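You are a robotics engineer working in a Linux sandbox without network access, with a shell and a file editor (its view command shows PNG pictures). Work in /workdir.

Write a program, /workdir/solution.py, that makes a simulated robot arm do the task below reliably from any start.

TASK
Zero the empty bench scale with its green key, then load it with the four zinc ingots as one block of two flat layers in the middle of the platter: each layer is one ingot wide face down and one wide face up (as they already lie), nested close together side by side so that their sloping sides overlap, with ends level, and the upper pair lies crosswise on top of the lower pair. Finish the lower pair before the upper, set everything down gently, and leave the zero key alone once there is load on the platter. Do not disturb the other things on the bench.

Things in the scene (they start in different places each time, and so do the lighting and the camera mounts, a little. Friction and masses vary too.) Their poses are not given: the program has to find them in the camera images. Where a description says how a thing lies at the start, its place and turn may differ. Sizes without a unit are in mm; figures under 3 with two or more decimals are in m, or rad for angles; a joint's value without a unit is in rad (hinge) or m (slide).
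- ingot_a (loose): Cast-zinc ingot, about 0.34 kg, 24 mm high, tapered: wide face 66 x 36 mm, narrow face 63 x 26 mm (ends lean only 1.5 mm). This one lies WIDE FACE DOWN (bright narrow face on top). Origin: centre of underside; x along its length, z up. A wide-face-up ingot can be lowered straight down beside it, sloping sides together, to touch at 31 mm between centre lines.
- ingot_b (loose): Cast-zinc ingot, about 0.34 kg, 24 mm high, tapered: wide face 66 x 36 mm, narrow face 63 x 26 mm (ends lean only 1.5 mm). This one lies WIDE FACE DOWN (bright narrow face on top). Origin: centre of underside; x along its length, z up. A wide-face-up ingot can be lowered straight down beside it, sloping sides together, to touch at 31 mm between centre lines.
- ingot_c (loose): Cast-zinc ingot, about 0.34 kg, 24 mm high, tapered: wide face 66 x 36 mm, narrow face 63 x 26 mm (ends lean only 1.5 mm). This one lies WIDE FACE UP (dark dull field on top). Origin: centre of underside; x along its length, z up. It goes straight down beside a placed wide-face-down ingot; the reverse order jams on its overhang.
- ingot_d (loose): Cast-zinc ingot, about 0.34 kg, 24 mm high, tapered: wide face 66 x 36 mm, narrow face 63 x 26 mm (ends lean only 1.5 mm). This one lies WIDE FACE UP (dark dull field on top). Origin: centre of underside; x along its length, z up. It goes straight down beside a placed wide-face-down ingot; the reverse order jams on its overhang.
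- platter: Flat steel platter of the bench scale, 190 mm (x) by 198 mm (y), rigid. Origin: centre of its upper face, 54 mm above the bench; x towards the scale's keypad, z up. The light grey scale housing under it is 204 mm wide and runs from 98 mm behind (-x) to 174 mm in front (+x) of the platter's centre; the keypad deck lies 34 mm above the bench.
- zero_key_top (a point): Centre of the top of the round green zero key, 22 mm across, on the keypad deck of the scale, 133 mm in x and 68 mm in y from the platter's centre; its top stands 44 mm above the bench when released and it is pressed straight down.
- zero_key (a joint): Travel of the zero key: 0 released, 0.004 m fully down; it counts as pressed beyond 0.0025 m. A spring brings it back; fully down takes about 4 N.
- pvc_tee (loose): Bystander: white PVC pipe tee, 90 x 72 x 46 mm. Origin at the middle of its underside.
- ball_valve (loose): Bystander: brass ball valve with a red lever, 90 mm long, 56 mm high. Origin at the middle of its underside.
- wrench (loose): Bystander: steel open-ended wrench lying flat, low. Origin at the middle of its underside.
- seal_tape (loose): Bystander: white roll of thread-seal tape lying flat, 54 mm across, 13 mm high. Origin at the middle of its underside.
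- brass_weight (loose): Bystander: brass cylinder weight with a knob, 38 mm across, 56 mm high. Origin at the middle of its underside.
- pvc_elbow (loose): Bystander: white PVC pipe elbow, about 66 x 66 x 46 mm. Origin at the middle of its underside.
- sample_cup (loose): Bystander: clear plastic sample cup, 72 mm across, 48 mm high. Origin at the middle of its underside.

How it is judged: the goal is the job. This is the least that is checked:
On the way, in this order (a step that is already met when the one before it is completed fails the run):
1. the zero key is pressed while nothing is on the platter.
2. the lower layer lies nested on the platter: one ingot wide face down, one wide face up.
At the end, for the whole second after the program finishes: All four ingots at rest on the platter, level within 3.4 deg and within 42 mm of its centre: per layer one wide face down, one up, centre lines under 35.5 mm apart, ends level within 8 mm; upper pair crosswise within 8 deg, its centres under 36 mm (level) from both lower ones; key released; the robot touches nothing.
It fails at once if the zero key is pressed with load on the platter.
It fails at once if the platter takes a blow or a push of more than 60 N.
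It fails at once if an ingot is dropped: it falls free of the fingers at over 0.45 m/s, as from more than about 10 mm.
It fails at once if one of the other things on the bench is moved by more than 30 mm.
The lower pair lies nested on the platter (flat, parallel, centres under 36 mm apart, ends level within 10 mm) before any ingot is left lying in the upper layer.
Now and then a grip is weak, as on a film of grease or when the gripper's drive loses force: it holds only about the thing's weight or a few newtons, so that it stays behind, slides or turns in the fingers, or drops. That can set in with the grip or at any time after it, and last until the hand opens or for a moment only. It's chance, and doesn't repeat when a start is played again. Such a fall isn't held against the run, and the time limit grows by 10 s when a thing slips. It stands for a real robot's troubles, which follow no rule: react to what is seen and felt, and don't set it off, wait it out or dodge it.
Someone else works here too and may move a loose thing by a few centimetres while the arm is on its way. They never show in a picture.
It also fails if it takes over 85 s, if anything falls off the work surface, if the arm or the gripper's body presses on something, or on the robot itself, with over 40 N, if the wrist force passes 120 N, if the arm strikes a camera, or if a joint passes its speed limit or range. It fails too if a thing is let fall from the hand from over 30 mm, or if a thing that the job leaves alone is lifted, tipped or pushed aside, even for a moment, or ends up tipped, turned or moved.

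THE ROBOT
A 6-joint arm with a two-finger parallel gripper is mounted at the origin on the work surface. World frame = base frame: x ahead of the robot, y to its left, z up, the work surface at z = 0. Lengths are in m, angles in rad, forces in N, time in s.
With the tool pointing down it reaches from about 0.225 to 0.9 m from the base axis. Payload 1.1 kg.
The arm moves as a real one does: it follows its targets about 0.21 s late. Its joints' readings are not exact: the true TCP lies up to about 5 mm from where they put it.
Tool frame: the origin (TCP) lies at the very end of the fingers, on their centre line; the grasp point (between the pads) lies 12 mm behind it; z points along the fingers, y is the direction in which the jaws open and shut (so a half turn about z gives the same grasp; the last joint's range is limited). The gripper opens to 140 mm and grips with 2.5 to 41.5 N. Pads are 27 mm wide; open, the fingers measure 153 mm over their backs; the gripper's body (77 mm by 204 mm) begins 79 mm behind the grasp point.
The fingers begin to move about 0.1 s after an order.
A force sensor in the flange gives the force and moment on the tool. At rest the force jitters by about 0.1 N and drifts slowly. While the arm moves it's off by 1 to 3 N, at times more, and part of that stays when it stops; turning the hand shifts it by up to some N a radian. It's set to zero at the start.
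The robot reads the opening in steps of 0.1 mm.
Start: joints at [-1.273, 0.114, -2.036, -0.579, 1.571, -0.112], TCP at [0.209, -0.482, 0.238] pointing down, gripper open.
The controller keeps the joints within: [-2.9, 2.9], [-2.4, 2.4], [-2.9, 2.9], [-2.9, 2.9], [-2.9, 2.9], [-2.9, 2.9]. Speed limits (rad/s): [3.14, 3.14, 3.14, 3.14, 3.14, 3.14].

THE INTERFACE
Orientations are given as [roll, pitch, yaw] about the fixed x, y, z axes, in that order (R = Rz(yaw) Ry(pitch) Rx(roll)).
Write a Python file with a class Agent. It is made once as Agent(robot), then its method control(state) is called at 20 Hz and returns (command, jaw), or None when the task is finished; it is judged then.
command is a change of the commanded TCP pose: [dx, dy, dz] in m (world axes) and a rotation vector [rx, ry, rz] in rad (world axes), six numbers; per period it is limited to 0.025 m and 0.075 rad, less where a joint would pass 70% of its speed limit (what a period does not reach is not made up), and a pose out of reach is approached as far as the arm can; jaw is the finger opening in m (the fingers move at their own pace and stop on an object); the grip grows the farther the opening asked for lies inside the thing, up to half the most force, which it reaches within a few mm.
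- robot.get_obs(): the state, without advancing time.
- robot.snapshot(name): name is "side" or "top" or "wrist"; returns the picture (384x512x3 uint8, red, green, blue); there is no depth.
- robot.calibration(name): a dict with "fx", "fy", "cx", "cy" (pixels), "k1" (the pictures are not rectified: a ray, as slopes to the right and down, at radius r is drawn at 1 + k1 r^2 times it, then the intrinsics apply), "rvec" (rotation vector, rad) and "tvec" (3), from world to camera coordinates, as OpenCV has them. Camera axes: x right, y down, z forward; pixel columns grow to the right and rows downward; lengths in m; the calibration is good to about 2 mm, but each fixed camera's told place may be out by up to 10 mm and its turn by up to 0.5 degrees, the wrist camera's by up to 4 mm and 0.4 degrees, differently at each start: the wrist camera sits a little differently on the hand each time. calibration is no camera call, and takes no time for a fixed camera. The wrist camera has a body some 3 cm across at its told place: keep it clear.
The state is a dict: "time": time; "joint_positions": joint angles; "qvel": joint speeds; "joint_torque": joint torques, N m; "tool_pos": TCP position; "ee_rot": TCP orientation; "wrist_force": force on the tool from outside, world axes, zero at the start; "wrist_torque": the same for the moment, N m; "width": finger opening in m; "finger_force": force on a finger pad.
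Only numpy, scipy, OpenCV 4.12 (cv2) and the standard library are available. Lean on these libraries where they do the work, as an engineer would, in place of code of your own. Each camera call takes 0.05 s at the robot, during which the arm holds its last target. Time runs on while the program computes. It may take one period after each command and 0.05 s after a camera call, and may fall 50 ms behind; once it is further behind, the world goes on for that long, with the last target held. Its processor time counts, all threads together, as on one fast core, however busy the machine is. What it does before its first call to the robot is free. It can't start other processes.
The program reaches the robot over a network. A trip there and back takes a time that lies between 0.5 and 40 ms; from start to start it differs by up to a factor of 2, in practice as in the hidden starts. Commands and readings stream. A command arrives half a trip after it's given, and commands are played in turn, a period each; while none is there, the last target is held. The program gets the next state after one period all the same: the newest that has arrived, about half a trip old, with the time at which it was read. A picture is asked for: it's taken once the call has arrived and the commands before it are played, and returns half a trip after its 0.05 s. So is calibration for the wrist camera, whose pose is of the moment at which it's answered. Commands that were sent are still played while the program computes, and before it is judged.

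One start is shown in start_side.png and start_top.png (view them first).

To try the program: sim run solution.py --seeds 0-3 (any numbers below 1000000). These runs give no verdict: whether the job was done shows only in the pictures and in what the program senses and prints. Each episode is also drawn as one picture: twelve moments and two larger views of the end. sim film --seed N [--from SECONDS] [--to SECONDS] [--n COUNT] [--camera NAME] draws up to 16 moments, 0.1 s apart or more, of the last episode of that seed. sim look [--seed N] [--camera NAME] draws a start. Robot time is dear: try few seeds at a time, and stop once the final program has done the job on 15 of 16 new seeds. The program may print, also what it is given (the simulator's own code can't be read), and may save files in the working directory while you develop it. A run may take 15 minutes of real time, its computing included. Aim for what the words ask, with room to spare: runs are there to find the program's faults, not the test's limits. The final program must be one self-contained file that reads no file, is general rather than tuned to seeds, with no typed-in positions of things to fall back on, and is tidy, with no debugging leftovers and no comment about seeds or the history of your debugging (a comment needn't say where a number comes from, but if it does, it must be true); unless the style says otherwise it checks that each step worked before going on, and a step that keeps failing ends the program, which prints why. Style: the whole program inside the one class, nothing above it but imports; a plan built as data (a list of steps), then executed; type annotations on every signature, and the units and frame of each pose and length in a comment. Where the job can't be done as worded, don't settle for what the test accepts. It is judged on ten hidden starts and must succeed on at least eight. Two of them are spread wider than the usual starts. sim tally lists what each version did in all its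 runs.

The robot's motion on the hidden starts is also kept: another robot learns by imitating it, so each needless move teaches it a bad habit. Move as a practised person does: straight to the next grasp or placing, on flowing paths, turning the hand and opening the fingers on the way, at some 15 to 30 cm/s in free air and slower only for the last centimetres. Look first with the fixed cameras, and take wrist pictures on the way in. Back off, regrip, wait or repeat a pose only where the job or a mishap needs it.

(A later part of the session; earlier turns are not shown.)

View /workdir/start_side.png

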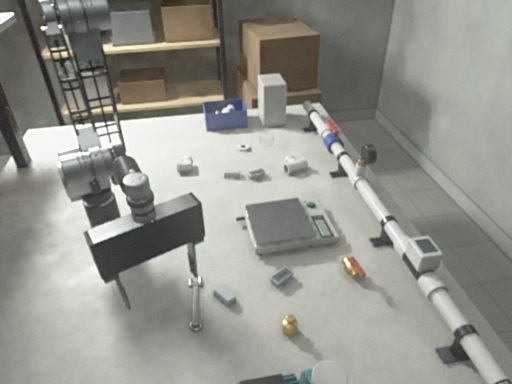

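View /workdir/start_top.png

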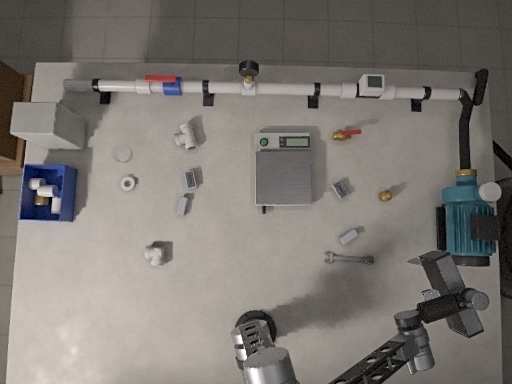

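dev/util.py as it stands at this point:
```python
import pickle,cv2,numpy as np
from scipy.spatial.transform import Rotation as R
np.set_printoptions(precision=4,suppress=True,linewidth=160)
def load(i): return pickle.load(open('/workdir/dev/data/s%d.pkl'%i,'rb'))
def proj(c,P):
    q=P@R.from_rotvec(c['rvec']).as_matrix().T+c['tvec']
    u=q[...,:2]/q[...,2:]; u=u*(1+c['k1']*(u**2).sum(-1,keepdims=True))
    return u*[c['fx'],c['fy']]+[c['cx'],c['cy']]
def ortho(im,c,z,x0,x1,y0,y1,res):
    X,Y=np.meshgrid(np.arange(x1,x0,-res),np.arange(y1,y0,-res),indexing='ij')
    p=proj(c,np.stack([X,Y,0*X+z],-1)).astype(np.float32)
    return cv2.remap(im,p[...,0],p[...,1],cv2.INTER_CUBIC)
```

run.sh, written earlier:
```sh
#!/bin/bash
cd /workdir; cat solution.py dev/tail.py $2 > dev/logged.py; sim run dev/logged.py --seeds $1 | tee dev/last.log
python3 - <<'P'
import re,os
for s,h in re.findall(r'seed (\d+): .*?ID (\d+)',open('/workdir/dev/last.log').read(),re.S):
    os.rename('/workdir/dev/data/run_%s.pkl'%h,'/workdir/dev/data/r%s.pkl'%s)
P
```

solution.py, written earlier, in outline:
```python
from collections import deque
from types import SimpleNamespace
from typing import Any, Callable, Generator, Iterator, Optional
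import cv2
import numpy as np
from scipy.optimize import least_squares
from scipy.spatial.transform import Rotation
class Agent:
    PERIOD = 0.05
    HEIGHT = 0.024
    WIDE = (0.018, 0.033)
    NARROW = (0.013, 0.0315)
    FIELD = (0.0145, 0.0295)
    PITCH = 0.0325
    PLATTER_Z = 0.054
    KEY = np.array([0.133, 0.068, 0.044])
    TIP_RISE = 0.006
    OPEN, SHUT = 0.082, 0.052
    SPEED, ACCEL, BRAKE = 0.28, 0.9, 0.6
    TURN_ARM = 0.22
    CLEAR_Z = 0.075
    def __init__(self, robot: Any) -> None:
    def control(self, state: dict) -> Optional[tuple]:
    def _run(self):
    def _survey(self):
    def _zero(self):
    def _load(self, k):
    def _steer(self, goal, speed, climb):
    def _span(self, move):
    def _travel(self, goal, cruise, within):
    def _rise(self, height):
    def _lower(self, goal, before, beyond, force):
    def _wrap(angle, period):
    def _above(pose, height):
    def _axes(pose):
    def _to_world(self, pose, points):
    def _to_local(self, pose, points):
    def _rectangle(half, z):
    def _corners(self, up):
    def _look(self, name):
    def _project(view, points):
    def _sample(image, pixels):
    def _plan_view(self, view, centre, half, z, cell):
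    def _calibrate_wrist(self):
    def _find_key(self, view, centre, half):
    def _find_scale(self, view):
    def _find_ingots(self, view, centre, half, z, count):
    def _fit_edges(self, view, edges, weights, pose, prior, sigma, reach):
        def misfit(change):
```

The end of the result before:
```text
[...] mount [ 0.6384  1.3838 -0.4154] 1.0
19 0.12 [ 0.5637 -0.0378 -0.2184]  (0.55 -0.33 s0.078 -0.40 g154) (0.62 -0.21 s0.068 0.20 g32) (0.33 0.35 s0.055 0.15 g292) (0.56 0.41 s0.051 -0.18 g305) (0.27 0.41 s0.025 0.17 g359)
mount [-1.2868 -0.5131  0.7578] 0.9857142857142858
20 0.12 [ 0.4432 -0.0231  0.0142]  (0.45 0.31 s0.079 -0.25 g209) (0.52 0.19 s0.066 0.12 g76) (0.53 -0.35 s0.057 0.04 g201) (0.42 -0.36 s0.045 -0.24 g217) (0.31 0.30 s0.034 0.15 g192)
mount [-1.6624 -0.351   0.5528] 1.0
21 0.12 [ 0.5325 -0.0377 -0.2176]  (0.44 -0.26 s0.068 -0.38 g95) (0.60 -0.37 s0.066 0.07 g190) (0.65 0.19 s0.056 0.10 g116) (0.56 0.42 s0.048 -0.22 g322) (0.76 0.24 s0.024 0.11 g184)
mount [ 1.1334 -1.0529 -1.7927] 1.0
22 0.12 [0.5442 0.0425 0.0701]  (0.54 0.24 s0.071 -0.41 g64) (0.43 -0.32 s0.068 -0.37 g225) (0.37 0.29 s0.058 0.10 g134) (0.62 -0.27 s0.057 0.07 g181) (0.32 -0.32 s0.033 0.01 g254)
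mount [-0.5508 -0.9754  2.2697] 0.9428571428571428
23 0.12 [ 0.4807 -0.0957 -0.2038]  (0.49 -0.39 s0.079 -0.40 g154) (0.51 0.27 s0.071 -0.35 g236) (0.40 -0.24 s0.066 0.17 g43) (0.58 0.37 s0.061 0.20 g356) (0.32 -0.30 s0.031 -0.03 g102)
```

```bash
cd /workdir; dev/run.sh 12-13
```

```text
seed 12: ran (37.81 s, 0.14 s of it while the program computed)
  peaks (forces smoothed over 0.04 s; joint_speed as a share of its limit): {'wrist_N': 44.92, 'joint_speed': 0.39}
  printed:
    ID 12545
    mount [-2.0008 -0.144   1.8224] 1.0
    shift [0.0058 0.0031]
    key True [ 0.6922  0.0531  0.0379 -0.1628]
    down True [ 0.      0.0003 -0.0076  0.0006]
    down True [ 0.     -0.0002 -0.0076 -0.0004]
    down False [-0.     -0.0001 -0.0083 -0.    ]
    down False [-0.0014  0.0012 -0.0099 -0.0004]
seed 13: ran (38.63 s, 0.18 s of it while the program computed)
  peaks (forces smoothed over 0.04 s; joint_speed as a share of its limit): {'wrist_N': 75.78, 'joint_speed': 0.57}; upsets: ['ingot_a was moved 32 mm at 1.3 s']
  printed:
    ID 40451
    mount [-0.3904 -2.4946  1.2494] 1.0
    shift [-0.0057  0.0023]
    key True [ 0.6601  0.1741  0.0379 -0.1266]
    down True [ 0.0002  0.0002 -0.0076  0.0002]
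    down True [-0.      0.     -0.0075 -0.0004]
    down True [ 0.0008  0.0005 -0.0072  0.0008]
    down True [ 0.0011  0.0001 -0.0075 -0.0001]
seed 12 drawn, picture: /workdir/pics/film_27_12.png
seed 13 drawn, picture: /workdir/pics/film_27_13.png
2 run
```

```bash
cd /workdir/dev; cat > show.py <<'E'
from util import *
import sys; sys.path.insert(0,'/workdir')
from solution import Agent
from types import SimpleNamespace as NS
A=Agent(None)
def run(s): return pickle.load(open('/workdir/dev/data/r%s.pkl'%s,'rb'))
def view(d):
    v=NS(**d); v.image=np.log(cv2.GaussianBlur(d['raw'].astype('f4'),(0,0),.8)+8); return v
def sheet(ims,cols=4,name='z'):
    ims=list(ims)
    while len(ims)%cols: ims.append(ims[0]*0)
    cv2.imwrite('/workdir/pics/%s.png'%name,np.vstack([np.hstack(ims[i:i+cols]) for i in range(0,len(ims),cols)]))
def draw(im,v,pose,up,col=(0,255,255)):
    px=A._project(v,A._to_world(pose,A._corners(up)))
    for q in(px[:4],px[4:]):
        for p in q: cv2.circle(im,tuple(int(x) for x in p*16),24,col,-1,cv2.LINE_AA,4)
if __name__=='__main__':
    D=run(sys.argv[1]);t0,t1=map(float,sys.argv[2:4]);o=[]
    for n,d in enumerate(D['views']):
        if not t0<=d['t']<=t1: continue
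        v=view(d);im=np.clip(d['raw'][...,::-1]*1.3,0,255).astype('u1').copy()
        for f in D['fits']:
            if f['n']==n: draw(im,v,f['res'][0],f['up'],(0,255,255) if f['res'][1]>.7 else (0,0,255))
        cv2.putText(im,'%d t=%.1f'%(n,d['t']),(5,378),0,.6,(255,255,255));o.append(im)
    sheet(o)
E
python3 show.py 12 1 99; python3 - <<'E'
from show import *
for s in (12,13):
    D=run(s)
    for f in D['fits']:
        v=D['views'][f['n']];p=f['res'][0]
        print(f['n'],round(v['t'],1),f['up'],p[:4]*1000,round(f['res'][1],2),'hand',A._to_local(v['hand'],p[:3])*1000,round(v['hand'][2]*1000,1),round(1000*A._wrap(p[3]-v['hand'][3],np.pi)))
D=run(12)
for st,c,j,o in D['log']:
    if 3.3<st['time']<13.5: print('%.2f'%st['time'],c*1000,st['tool_pos']*1000,np.round(st['wrist_force'],1),'%.1f %.1f'%(st['width']*1000,st['finger_force'])) if (st['time']<6.2 or 8<st['time']<9.8 or st['time']>11.3) else 0
E
```

View /workdir/pics/z.png

```text
3 6.4 False [ 623.9865 -265.3139   -5.8134  611.6731] 0.84 hand [-40.516   39.9943 111.5397] 105.8 -1
4 7.1 False [ 630.0715 -260.1407   10.1374  642.4747] 0.39 hand [ 7.3074 -0.4161 46.9959] 57.1 27
5 8.1 False [ 631.749  -257.327    11.4915  638.4596] 0.27 hand [ 2.9872 -1.6037  6.0552] 17.5 -4
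7 9.9 False [ 565.4756   -5.9341   75.491  -120.7426] 0.46 hand [-3.3664  1.1196 12.1875] 87.7 7
8 12.5 False [ 563.629     5.3036   46.1432 -145.8154] 0.38 hand [-1.306   0.1153 48.9611] 95.1 17
9 13.9 True [ 498.761   218.0013   -6.4939 1300.7455] 1.0 hand [  4.2303 -22.3872 112.7706] 106.3 224
10 14.5 True [ 499.0459  217.5617    4.404  1306.6563] 0.52 hand [-1.892  -1.5782 54.0925] 58.5 12
11 15.6 True [ 498.5122  211.8946   -2.3629 1308.8664] 1.0 hand [-5.2222  0.5772 14.0023] 11.6 2
13 17.6 True [ 525.9134   19.7421   95.1689 -138.5593] 0.32 hand [-5.32   -0.0705 15.3758] 110.5 -37
14 20.4 True [ 529.8671   11.3741   43.9719 -128.7516] 0.68 hand [-3.3407 -0.0086 51.0416] 95.0 34
15 22.1 False [ 340.9502  267.6741    0.5182 1523.8314] 0.95 hand [  8.0668 -30.2892 105.7124] 106.3 85
16 22.6 False [ 345.1399  262.9308   -5.3072 1492.7683] 0.89 hand [-5.8869  1.9076 63.0517] 57.7 -34
17 23.9 False [ 345.258   262.019    -2.8269 1508.0815] 0.77 hand [-0.8565 -0.3496  4.8903] 2.1 15
19 25.9 False [ 544.215    33.3816  104.8578 1408.5421] 0.88 hand [-0.0272 -0.3751  4.5397] 109.4 -2
20 28.5 False [ 553.0823   19.623    73.0902 1419.4602] 0.61 hand [-3.4821  1.9175 42.9   ] 116.0 12
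21 29.9 True [ 400.606  -190.299    -7.9274   -8.1   ] 1.0 hand [-32.4035  30.3461 122.9733] 115.1 -136
22 30.5 True [ 405.4337 -188.4952   10.9284   15.3006] 0.46 hand [ 2.4345 -1.3488 47.5825] 58.5 23
23 31.5 True [ 398.1042 -189.132    -1.9676   -1.4679] 0.62 hand [-8.0926  0.4971 20.3686] 18.4 -17
25 33.4 True [ 537.7428  -23.1568  118.5803 1341.3782] 0.55 hand [-7.2702 -0.1049 14.6245] 133.2 -10
26 36.4 True [ 545.913    -6.5021   81.8011 1424.7913] 0.89 hand [ 0.2612 -0.1029 33.7655] 115.6 15
3 7.0 False [ 413.776  -203.7845   -5.0816 1124.6342] 0.96 hand [-83.2573   6.608  109.8837] 104.8 162
4 7.8 False [ 412.627  -204.2454  -10.354  1220.9191] 0.38 hand [-2.0898 -0.6408 70.318 ] 60.0 98
5 9.1 False [ 414.2948 -201.3344   -3.3469 1255.7299] 0.48 hand [3.7796 4.4317 2.0395] -1.3 36
7 11.2 False [ 535.4516  107.7031   89.9116 -116.7087] 0.48 hand [ 3.7908 -0.673  -5.2596] 84.7 -40
8 13.8 False [537.5149 121.4253  60.7047 -79.1329] 0.45 hand [ 2.1921 -0.632  35.1588] 95.9 47
9 15.0 True [  416.89     294.9053    -5.8537 -1237.6919] 1.0 hand [-28.1545  13.9526 112.8817] 107.1 -148
10 15.5 True [  417.3564   296.2946    -9.9027 -1226.8791] 0.7 hand [-2.5696  2.3858 73.0613] 63.2 6
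11 16.8 True [  418.3191   296.2327    -1.5123 -1210.1094] 0.75 hand [ 0.7328 -4.9119  0.0642] -1.4 15
13 18.5 True [ 503.1719  135.7617  109.1644 -157.6807] 0.77 hand [5.2378 0.3369 0.4471] 109.6 38
14 21.3 True [504.1343 124.8649  60.3552 -85.9502] 0.68 hand [ 1.3215  0.8404 35.3417] 95.7 40
15 22.9 False [ 509.3964 -273.6223   -3.2112 1656.6619] 0.98 hand [-48.5764   0.2111 109.2356] 106.0 207
16 23.6 False [ 508.478  -275.1373   -8.2849 1735.3511] 0.62 hand [-1.7748 -3.3348 67.1055] 58.8 85
17 24.8 False [ 507.4492 -272.7031   -2.7621 1680.3493] 0.5 hand [ 2.8401 -0.4678  1.6823] -1.1 -55
19 27.1 False [ 520.3164  129.6103  110.6165 1472.9616] 0.45 hand [ 3.25   -0.2506 -0.9302] 109.7 20
20 29.7 False [ 522.417   140.7158   80.3531 1422.6048] 0.3 hand [ 1.7162  1.1499 39.7154] 120.1 -22
21 30.8 True [528.0459 347.0877  -8.5928 482.5253] 1.0 hand [ 11.5627 -22.4941 123.8249] 115.2 -165
22 31.3 True [524.7019 342.9817 -10.039  510.4791] 0.77 hand [-5.7482  1.0984 70.4291] 60.4 24
23 32.6 True [525.66   343.0614  -2.4129 512.9718] 1.0 hand [0.3367 0.5834 0.8106] -1.6 2
25 34.4 True [ 518.1264  120.2562  133.3508 1391.1091] 1.0 hand [0.4473 0.5304 0.6881] 134.0 2
26 37.2 True [ 519.0921  107.5816   84.0569 1447.2842] 1.0 hand [ 0.8319  2.1623 35.636 ] 119.7 4
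3.32 [ 691.1698   53.0503   68.9435 -162.9954] [678.0877  40.085   93.5408] [ 1.  -1.   0.4] 0.4 0.0
3.37 [ 691.2325   53.115    62.9435 -162.8829] [681.359   43.739   89.2326] [ 0.3 -1.4 -0.3] 0.4 0.0
3.42 [ 691.2343   53.1169   58.1077 -162.8796] [684.375   46.5209  85.0798] [ 1.2 -0.9  0.5] 0.4 0.0
3.47 [ 691.2343   53.1169   54.4807 -162.8796] [686.7802  48.516   80.6606] [ 0.2 -0.9  0. ] 0.4 0.0
3.52 [ 691.2343   53.1169   51.7606 -162.8796] [688.3702  49.8482  75.7053] [-0.  -0.6  0.5] 0.4 0.0
3.57 [ 691.3037   53.2487   49.7204 -162.8796] [689.2937  50.6842  70.4979] [ 0.3 -0.8  0.4] 0.4 0.0
3.62 [ 691.3825   53.3804   48.1903 -162.8796] [689.7487  51.1792  65.428 ] [ 0.3 -0.9 -0. ] 0.4 0.0
3.67 [ 691.4586   53.5036   47.0427 -162.8796] [690.048   51.4753  60.9816] [ 0.8 -1.2  0.7] 0.4 0.0
3.72 [ 691.5108   53.6161   46.1821 -162.8796] [690.3644  51.674   57.3643] [ 0.8 -1.  -0.4] 0.4 0.0
3.77 [ 691.5326   53.7139   45.5365 -162.8796] [690.6717  51.8495  54.5206] [ 0.1 -1.5 -0. ] 0.4 0.0
3.82 [ 691.53     53.7927   44.9365 -162.8796] [690.9219  52.0277  52.2824] [-0.1 -1.3 -0.4] 0.4 0.0
3.87 [ 691.5075   53.8491   44.3365 -162.8796] [691.1373  52.2222  50.5748] [ 0.7 -0.9 -0.2] 0.4 0.0
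3.92 [ 691.471    53.8881   43.7365 -162.8796] [691.3095  52.3886  49.2293] [ 0.2 -0.7 -0.2] 0.4 0.0
3.97 [ 691.4126   53.911    43.1365 -162.8796] [691.5297  52.553   48.2378] [ 0.2 -1.1 -0.1] 0.4 0.0
4.02 [ 691.3401   53.918    42.5365 -162.8796] [691.6995  52.7217  47.4084] [ 0.1 -0.8  0.3] 0.4 0.0
4.07 [ 691.263    53.9159   41.9365 -162.8796] [691.8022  52.8468  46.6717] [ 0.2 -0.7  0.1] 0.4 0.0
4.12 [ 691.1829   53.908    41.3365 -162.8796] [691.883   52.9455  45.9875] [ 0.1 -1.2  0.3] 0.4 0.0
4.17 [ 691.0962   53.8967   40.7365 -162.8796] [691.9751  53.0186  45.3603] [ 0.1 -1.   0.1] 0.4 0.0
4.22 [ 691.0034   53.884    40.1365 -162.8796] [692.0551  53.0685  44.7621] [ 0.3 -0.9  0.2] 0.4 0.0
4.27 [ 690.902    53.871    39.5365 -162.8796] [692.1482  53.1004  44.1993] [ 0.4 -0.8  0.3] 0.4 0.0
4.32 [ 690.791    53.8562   38.9365 -162.8796] [692.2472  53.133   43.6553] [ 0.5 -0.7 -0.2] 0.4 0.0
4.37 [ 690.6746   53.8449   38.3365 -162.8796] [692.317   53.1238  43.1172] [ 0.7 -0.8  0.1] 0.4 0.0
4.42 [ 690.5792   53.835    37.7365 -162.8796] [692.1968  53.1204  42.4574] [ 0.6 -0.9  0.3] 0.4 0.0
4.47 [ 690.4957   53.825    37.1365 -162.8796] [692.1238  53.1235  41.884 ] [ 0.1 -1.   2.1] 0.4 0.7
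4.52 [ 690.4117   53.8139   36.5365 -162.8796] [692.1143  53.1311  41.427 ] [ 0.2 -0.8  2. ] 0.4 0.9
4.57 [ 690.3262   53.8039   35.9365 -162.8796] [692.1071  53.124   40.972 ] [ 0.1 -0.9  2.3] 0.4 1.0
4.62 [ 690.2398   53.7935   35.3365 -162.8796] [692.1015  53.1268  40.4836] [ 0.3 -1.   2.6] 0.4 1.2
4.67 [ 690.1551   53.7826   34.7365 -162.8796] [692.0835  53.1293  39.9679] [ 1.  -0.8  2.7] 0.4 1.4
4.72 [ 690.0704   53.7717   34.1365 -162.8796] [692.0781  53.1295  39.4421] [ 1.7 -0.6  3. ] 0.4 1.5
4.77 [ 689.984    53.7623   33.5365 -162.8796] [692.0853  53.1192  38.9263] [ 2.4 -0.2  3.7] 0.4 1.7
4.82 [ 689.8998   53.751    32.9365 -162.8796] [692.0682  53.1312  38.3775] [ 2.4 -1.   4. ] 0.4 1.9
4.87 [ 689.8998   53.751    37.0018 -162.8796] [692.1273  53.1198  38.0018] [-0.8 -1.2  9.1] 0.4 4.4
4.92 [ 689.7923   53.7389   39.2518 -162.8796] [692.1613  53.1295  37.9155] [-3.4 -1.3 12.6] 0.4 6.2
4.97 [ 689.684    53.7274   43.7518 -162.8796] [692.1661  53.1239  37.9085] [-3.6 -1.3 13.3] 0.4 6.5
5.02 [ 689.5853   53.7173   50.5018 -162.8796] [692.1386  53.1178  37.952 ] [-2.2 -1.2 10.8] 0.4 5.3
5.07 [ 689.5092   53.7061   59.4299 -162.8796] [692.0161  53.1271  38.2667] [ 4.1 -1.2  3.4] 0.4 1.9
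5.12 [ 688.9885   51.4893   69.4299 -156.3687] [691.6998  53.1221  39.3777] [ 3.4 -1.7  2.8] 0.4 1.5
5.17 [ 688.025    47.0665   79.0636 -143.346 ] [690.4814  53.1361  41.3532] [ 1.9 -0.5  1.1] 0.4 0.8
5.22 [ 686.6193   40.4376   87.3135 -123.8108] [688.5186  53.1516  44.5009] [ 0.  -0.8 -1.3] 0.4 0.0
5.27 [684.7719  31.6025  94.1985 -97.7626] [687.242   53.0989  49.9221] [ 1.  -0.4 -0.9] 2.9 0.0
5.32 [682.4836  20.5609  99.7451 -65.2007] [686.9345  52.0391  57.7071] [-0.1 -0.4 -0.9] 10.8 0.0
5.37 [679.755    7.3129 103.991  -26.1244] [686.7912  49.3552  66.6248] [ 0.3 -0.2 -0.7] 20.6 0.0
5.42 [676.9337  -6.3999 106.994   14.3242] [686.7879  44.7882  75.8115] [-0.1  0.5 -0.5] 31.1 0.0
5.47 [674.1125 -20.1126 108.8508  54.7727] [686.3366  38.3387  84.2601] [-0.  -0.8  0.6] 41.9 0.0
5.52 [671.2912 -33.8254 109.7378  95.2213] [685.0415  29.9527  91.3587] [ 0.8 -0.   0.8] 52.7 0.0
5.57 [668.47   -47.5382 109.9804 135.6699] [683.1281  19.827   97.0869] [0.5 0.2 0.2] 63.6 0.0
5.62 [665.6487 -61.251  109.9999 176.1185] [680.8619   8.3911 101.5956] [ 0.1 -1.  -1.1] 74.2 0.0
5.67 [662.8275 -74.9638 110.     216.567 ] [678.4089  -3.9237 104.9989] [ 0.6 -1.4 -1.4] 79.3 0.0
5.72 [660.0063 -88.6766 110.     257.0156] [675.8048 -16.7805 107.3752] [ 1.  -1.  -0.4] 81.1 0.0
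5.77 [ 657.185  -102.3894  110.      297.4642] [673.0736 -29.992  108.902 ] [ 0.8 -0.1  0.3] 81.6 0.0
5.82 [ 654.3638 -116.1022  110.      337.9128] [670.1963 -43.3785 109.7739] [ 0.8 -0.7  0.6] 81.9 0.0
5.87 [ 651.5425 -129.815   110.      378.3614] [667.1529 -56.866  110.1552] [ 1.8 -2.   1.3] 81.9 0.0
5.92 [ 648.7213 -143.5277  110.      418.8099] [664.0971 -70.3891 110.298 ] [ 1.4 -1.   0.7] 81.9 0.0
5.97 [ 645.9    -157.2405  110.      459.2585] [661.219  -83.9933 110.4309] [ 2.  -0.8  0.1] 81.9 0.0
6.02 [ 643.0788 -170.9533  110.      499.7071] [658.413  -97.6404 110.5357] [ 1.2 -1.1 -0.2] 81.9 0.0
6.07 [ 640.4727 -183.6201  110.      537.0703] [ 655.6268 -111.309   110.623 ] [ 1.4 -0.4  0.8] 81.9 0.0
6.12 [ 638.1515 -194.9026  109.1676  570.3502] [ 652.818  -124.9512  110.6565] [ 1.1 -2.   1.3] 81.9 0.0
6.17 [ 636.113  -204.8111  107.2643  599.5773] [ 650.0258 -138.5866  110.6938] [ 1.1 -0.6  1. ] 81.9 0.0
8.01 [ 629.82   -259.3109   16.1374  642.4747] [ 629.9822 -260.2112   17.4864] [ 0.8 -0.7  2.5] 62.6 20.8
8.06 [ 629.8093 -259.2954   16.1374  642.4747] [ 630.0571 -260.2515   17.4859] [ 0.5 -0.8  2.9] 62.6 20.8
8.11 [ 629.7828 -259.2667   18.3874  642.4747] [ 630.2132 -260.3591   17.5496] [ 0.9 -0.8  2. ] 62.6 18.1
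8.22 [ 629.745  -259.2349   22.8874  642.4747] [ 630.3486 -260.3962   17.5385] [ 0.6 -0.8  2.7] 62.8 16.9
8.28 [ 629.7113 -259.2088   29.6374  642.4747] [ 630.357  -260.3797   17.5278] [ 0.9 -0.9  2.9] 62.8 16.9
8.32 [ 629.6821 -259.1861   38.6374  642.4747] [ 630.3552 -260.3733   17.5546] [ 2.2 -1.7  0.5] 62.8 16.9
8.38 [ 629.689  -259.1778   48.6374  642.4747] [ 630.1289 -260.2843   18.2853] [ 2.8 -2.5  0.1] 62.6 16.9
8.43 [ 629.7542 -259.199    58.1073  642.4747] [ 629.7035 -260.0743   20.5594] [ 1.9 -2.3  2.2] 60.9 17.3
8.47 [ 629.2739 -257.0373   66.8018  635.849 ] [ 629.2475 -259.7034   24.758 ] [ 1.7 -0.  -1.6] 55.2 0.0
8.53 [ 628.2487 -252.6926   74.1247  622.5949] [ 628.9938 -259.505    30.9331] [ 1.7 -0.9 -1.3] 53.1 0.0
8.57 [ 626.6781 -246.165    80.0997  602.7135] [ 629.2108 -259.5163   38.8539] [ 1.3 -1.7 -0.9] 52.4 0.0
8.62 [ 624.5615 -237.4546   84.7602  576.2056] [ 629.6507 -259.2815   47.794 ] [ 1.  -1.7 -0.1] 52.1 0.0
8.68 [ 621.8986 -226.5616   88.156   543.0722] [ 630.0054 -258.1913   56.849 ] [ 0.9 -1.5 -1. ] 52.0 0.0
8.72 [ 618.6887 -213.4861   90.3684  503.3143] [ 630.2941 -255.9119   65.5938] [ 2.2 -1.2  0.2] 52.0 0.0
8.78 [ 615.3482 -199.8905   91.5414  461.9779] [ 629.7825 -251.7481   73.1619] [ 1.4 -1.7  0.1] 52.0 0.0
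8.82 [ 612.0078 -186.2948   91.9456  420.6415] [ 628.4289 -245.4857   79.3117] [ 2.5 -2.1  0.4] 52.0 0.0
8.88 [ 608.6673 -172.6992   91.999   379.3051] [ 626.4844 -237.174    84.1676] [ 2.1 -2.5  0.3] 52.0 0.0
8.93 [ 605.3269 -159.1035   92.      337.9687] [ 623.9611 -227.0377   87.8051] [ 1.7 -2.6  0.5] 52.0 0.0
8.97 [ 601.9865 -145.5079   92.      296.6323] [ 620.9354 -215.4896   90.223 ] [ 2.1 -1.6  0.1] 52.0 0.0
9.03 [ 598.646  -131.9123   92.      255.2959] [ 618.0095 -203.2283   92.0041] [ 2.5 -1.9  0.6] 52.0 0.0
9.07 [ 595.3056 -118.3166   92.      213.9595] [ 614.9555 -190.4266   93.1336] [ 3.1 -1.3  0.7] 52.0 0.0
9.12 [ 591.9651 -104.721    92.      172.6231] [ 611.7711 -177.2644   93.7815] [ 2.3 -2.5 -0.6] 52.0 0.0
9.18 [588.6247 -91.1253  92.     131.2867] [ 608.5303 -163.9277   94.1576] [ 1.5 -2.6 -0.1] 52.0 0.0
9.22 [585.2842 -77.5297  92.      89.9503] [ 605.2499 -150.4622   94.3748] [ 1.1 -2.3  0.1] 52.0 0.0
9.28 [581.9438 -63.934   92.      48.6139] [ 601.9464 -136.9294   94.4871] [ 1.3 -0.9  0. ] 52.0 0.0
9.32 [578.7857 -51.0807  92.       9.5344] [ 598.6439 -123.3699   94.5593] [ 0.9 -1.6  0.1] 52.0 0.0
9.38 [575.9654 -39.6018  91.7527 -25.3664] [ 595.3354 -109.787    94.6071] [ 0.6 -1.1 -1.1] 52.0 0.0
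9.43 [573.4803 -29.4874  90.3854 -56.1181] [592.012  -96.213   94.6166] [-0.3 -1.9 -0.3] 52.0 0.0
9.54 [571.3275 -20.7254  88.8314 -82.7583] [584.5774 -66.4294  94.5655] [ 1.  -0.8 -0. ] 52.0 0.0
9.59 [ 569.503   -13.2998   87.3022 -105.3352] [582.1054 -56.9322  94.5281] [ 1.5 -0.7  0.2] 52.0 0.0
9.64 [ 568.0017   -7.1894   85.9019 -123.9135] [580.0863 -48.6296  94.292 ] [ 1.1 -1.7  0.5] 52.0 0.0
9.69 [ 566.8162   -2.3644   84.6895 -138.5835] [578.1359 -40.5371  93.7023] [ 1.  -1.7 -0.2] 52.0 0.0
9.74 [ 565.9357    1.2191   83.6987 -149.4786] [576.0974 -32.578   92.7071] [ 1.7 -1.4  0.4] 52.0 0.0
9.79 [ 565.3432    3.6306   82.9455 -156.8106] [574.1198 -25.026   91.4924] [ 1.6 -0.3 -0. ] 52.0 0.0
11.32 [ 564.6373    5.5771   53.7446 -162.8796] [564.8195   5.0896  57.6783] [ 0.1 -1.4  0.3] 52.0 0.0
11.37 [ 564.6437    5.5543   53.1446 -162.8796] [564.8251   5.0915  57.079 ] [-0.  -1.4  0.3] 52.0 0.0
11.42 [ 564.6497    5.5325   52.5446 -162.8796] [564.8323   5.0844  56.4719] [ 0.4 -1.4  0.5] 52.0 0.0
11.47 [ 564.6555    5.5059   51.9446 -162.8796] [564.8377   5.1165  55.8657] [ 0.3 -1.7  0.8] 52.0 0.0
11.52 [ 564.6602    5.481    51.3446 -162.8796] [564.8473   5.1087  55.2671] [ 0.7 -1.4  1.2] 52.0 0.0
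11.57 [ 564.6644    5.456    50.7446 -162.8796] [564.8542   5.1114  54.6646] [ 0.7 -1.   1. ] 52.0 0.0
11.62 [ 564.6672    5.433    50.1446 -162.8796] [564.8666   5.1002  54.07  ] [ 0.5 -0.9  1.1] 52.0 0.0
11.67 [ 564.6707    5.4092   49.5446 -162.8796] [564.865    5.1041  53.4596] [ 0.7 -0.6  0.6] 52.0 0.0
11.72 [ 564.6729    5.3861   48.9446 -162.8796] [564.8761   5.0987  52.8653] [ 0.4 -0.6  0.8] 52.0 0.0
11.77 [ 564.6729    5.3861   51.3864 -162.8796] [564.9166   5.1004  52.3864] [-5.9 -0.6 10.5] 52.0 4.9
11.82 [ 564.6729    5.3861   51.3864 -162.8796] [564.9197   5.1017  52.3588] [-9.6 -0.6 15.9] 52.0 7.4
11.87 [ 564.6729    5.3861   51.3864 -162.8796] [564.9209   5.1077  52.3622] [-9.2 -0.5 15.6] 52.0 7.4
11.92 [ 564.6729    5.3861   51.3864 -162.8796] [564.9228   5.1082  52.3587] [-8.9 -0.6 15.6] 52.0 7.4
11.97 [ 564.6729    5.3861   51.3864 -162.8796] [564.9395   4.1716  52.436 ] [-8.5 -8.9 16.5] 54.4 8.1
12.02 [ 564.6729    5.3861   51.3864 -162.8796] [565.0775   2.3119  52.7198] [ 3.1 -6.2  2.6] 62.2 0.4
12.07 [ 564.6438    5.5171   53.6364 -162.8796] [565.1103   3.94    52.4765] [ 1.  -2.2  1.5] 72.1 0.6
12.12 [ 564.6118    5.7683   58.1364 -162.8796] [565.1611   2.9353  52.5782] [-2.  -8.1  6.8] 78.5 3.5
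12.17 [ 564.5726    5.8966   64.8864 -162.8796] [565.2273   3.6906  52.4803] [ 1.6 -1.4  2. ] 80.8 1.4
12.22 [ 564.5726    5.9573   73.8864 -162.8796] [564.9924   3.9826  52.5179] [ 1.3 -2.1 -0.2] 81.5 0.0
12.27 [ 564.729     5.9529   83.8864 -162.8796] [563.8908   4.4304  52.8377] [ 0.6 -1.4 -0.1] 81.8 0.0
12.32 [ 564.979     5.9215   93.8864 -162.8796] [563.0487   4.741   54.9559] [ 0.5 -1.3 -0.7] 81.9 0.0
12.37 [ 565.2306    5.8736  103.8864 -162.8796] [562.8382   4.9827  59.4087] [ 0.6 -1.6 -1.7] 81.9 0.0
12.42 [ 565.4027    5.821   113.4585 -162.8796] [563.2159   5.1222  66.034 ] [-0.2 -0.6 -1.4] 81.9 0.0
12.47 [ 565.4719    5.7734  121.6474 -162.8796] [563.8113   5.1777  74.0456] [ 0.3 -0.6 -0.5] 81.9 0.0
12.52 [ 565.1299    7.3676  127.5862 -152.6523] [564.3591   5.1988  82.8384] [ 0.6 -0.8 -0.4] 81.9 0.0
12.63 [ 564.375    10.6035  131.2751 -132.1977] [565.6511   5.1292 103.8993] [ 0.6 -0.8  0.1] 81.9 0.0
12.68 [ 563.2065   15.4815  132.714  -101.5159] [566.1611   5.1406 111.0725] [ 0.5 -0.5  0.2] 81.9 0.0
12.73 [561.6239  22.0021 131.9029 -60.6068] [566.0234   5.5224 116.6512] [ 0.2 -1.  -0.1] 81.9 0.0
12.78 [559.6266  30.1657 129.5222  -9.4705] [565.5456   6.617  121.279 ] [ 0.5 -1.  -0. ] 81.9 0.0
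12.83 [557.214   39.9726 127.2026  51.8932] [565.006    8.7542 125.1455] [ 0.4 -1.3  0.6] 81.9 0.0
12.88 [554.7089  50.1448 124.9253 115.5295] [564.3616  12.1398 127.9505] [ 0.5 -1.2  1.1] 81.9 0.0
12.93 [552.2038  60.317  122.6873 179.1659] [563.9474  16.8886 129.817 ] [ 0.6 -1.4  0.2] 81.9 0.0
12.98 [549.6987  70.4892 120.4904 242.8023] [562.696   23.0909 130.1264] [ 2.  -1.1  0.2] 81.9 0.0
13.03 [547.1937  80.6613 118.3362 306.4386] [560.5619  30.5852 129.081 ] [ 2.  -2.1  0. ] 81.9 0.0
13.08 [544.6886  90.8335 116.227  370.075 ] [558.3561  39.027  127.688 ] [ 1.  -2.1  1. ] 81.9 0.0
13.13 [542.1835 101.0057 114.1651 433.7114] [556.1544  48.1144 126.329 ] [ 0.7 -0.8 -0.2] 81.9 0.0
13.18 [539.6784 111.1779 112.1531 497.3477] [553.9213  57.6393 124.7217] [ 1.2 -1.7 -0.5] 81.9 0.0
13.23 [537.1734 121.3501 110.702  560.9841] [551.5636  67.409  122.8475] [ 1.8 -2.5  0.1] 81.9 0.0
13.28 [534.6683 131.5223 110.1149 624.6204] [549.1126  77.3417 120.8084] [ 1.4 -2.2 -0.8] 81.9 0.0
13.33 [532.1632 141.6945 110.0041 688.2568] [546.6397  87.3695 118.773 ] [ 2.  -0.8 -0.6] 81.9 0.0
13.38 [529.6581 151.8667 110.     751.8932] [544.1086  97.4482 116.8175] [ 2.  -0.9 -0.5] 81.9 0.0
13.43 [527.1531 162.0389 110.     815.5295] [541.5319 107.5597 115.1291] [ 2.  -1.1 -0.4] 81.9 0.0
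13.48 [524.648  172.2111 110.     879.1659] [538.9651 117.6853 113.8515] [ 1.7 -2.2 -0.4] 81.9 0.0
```

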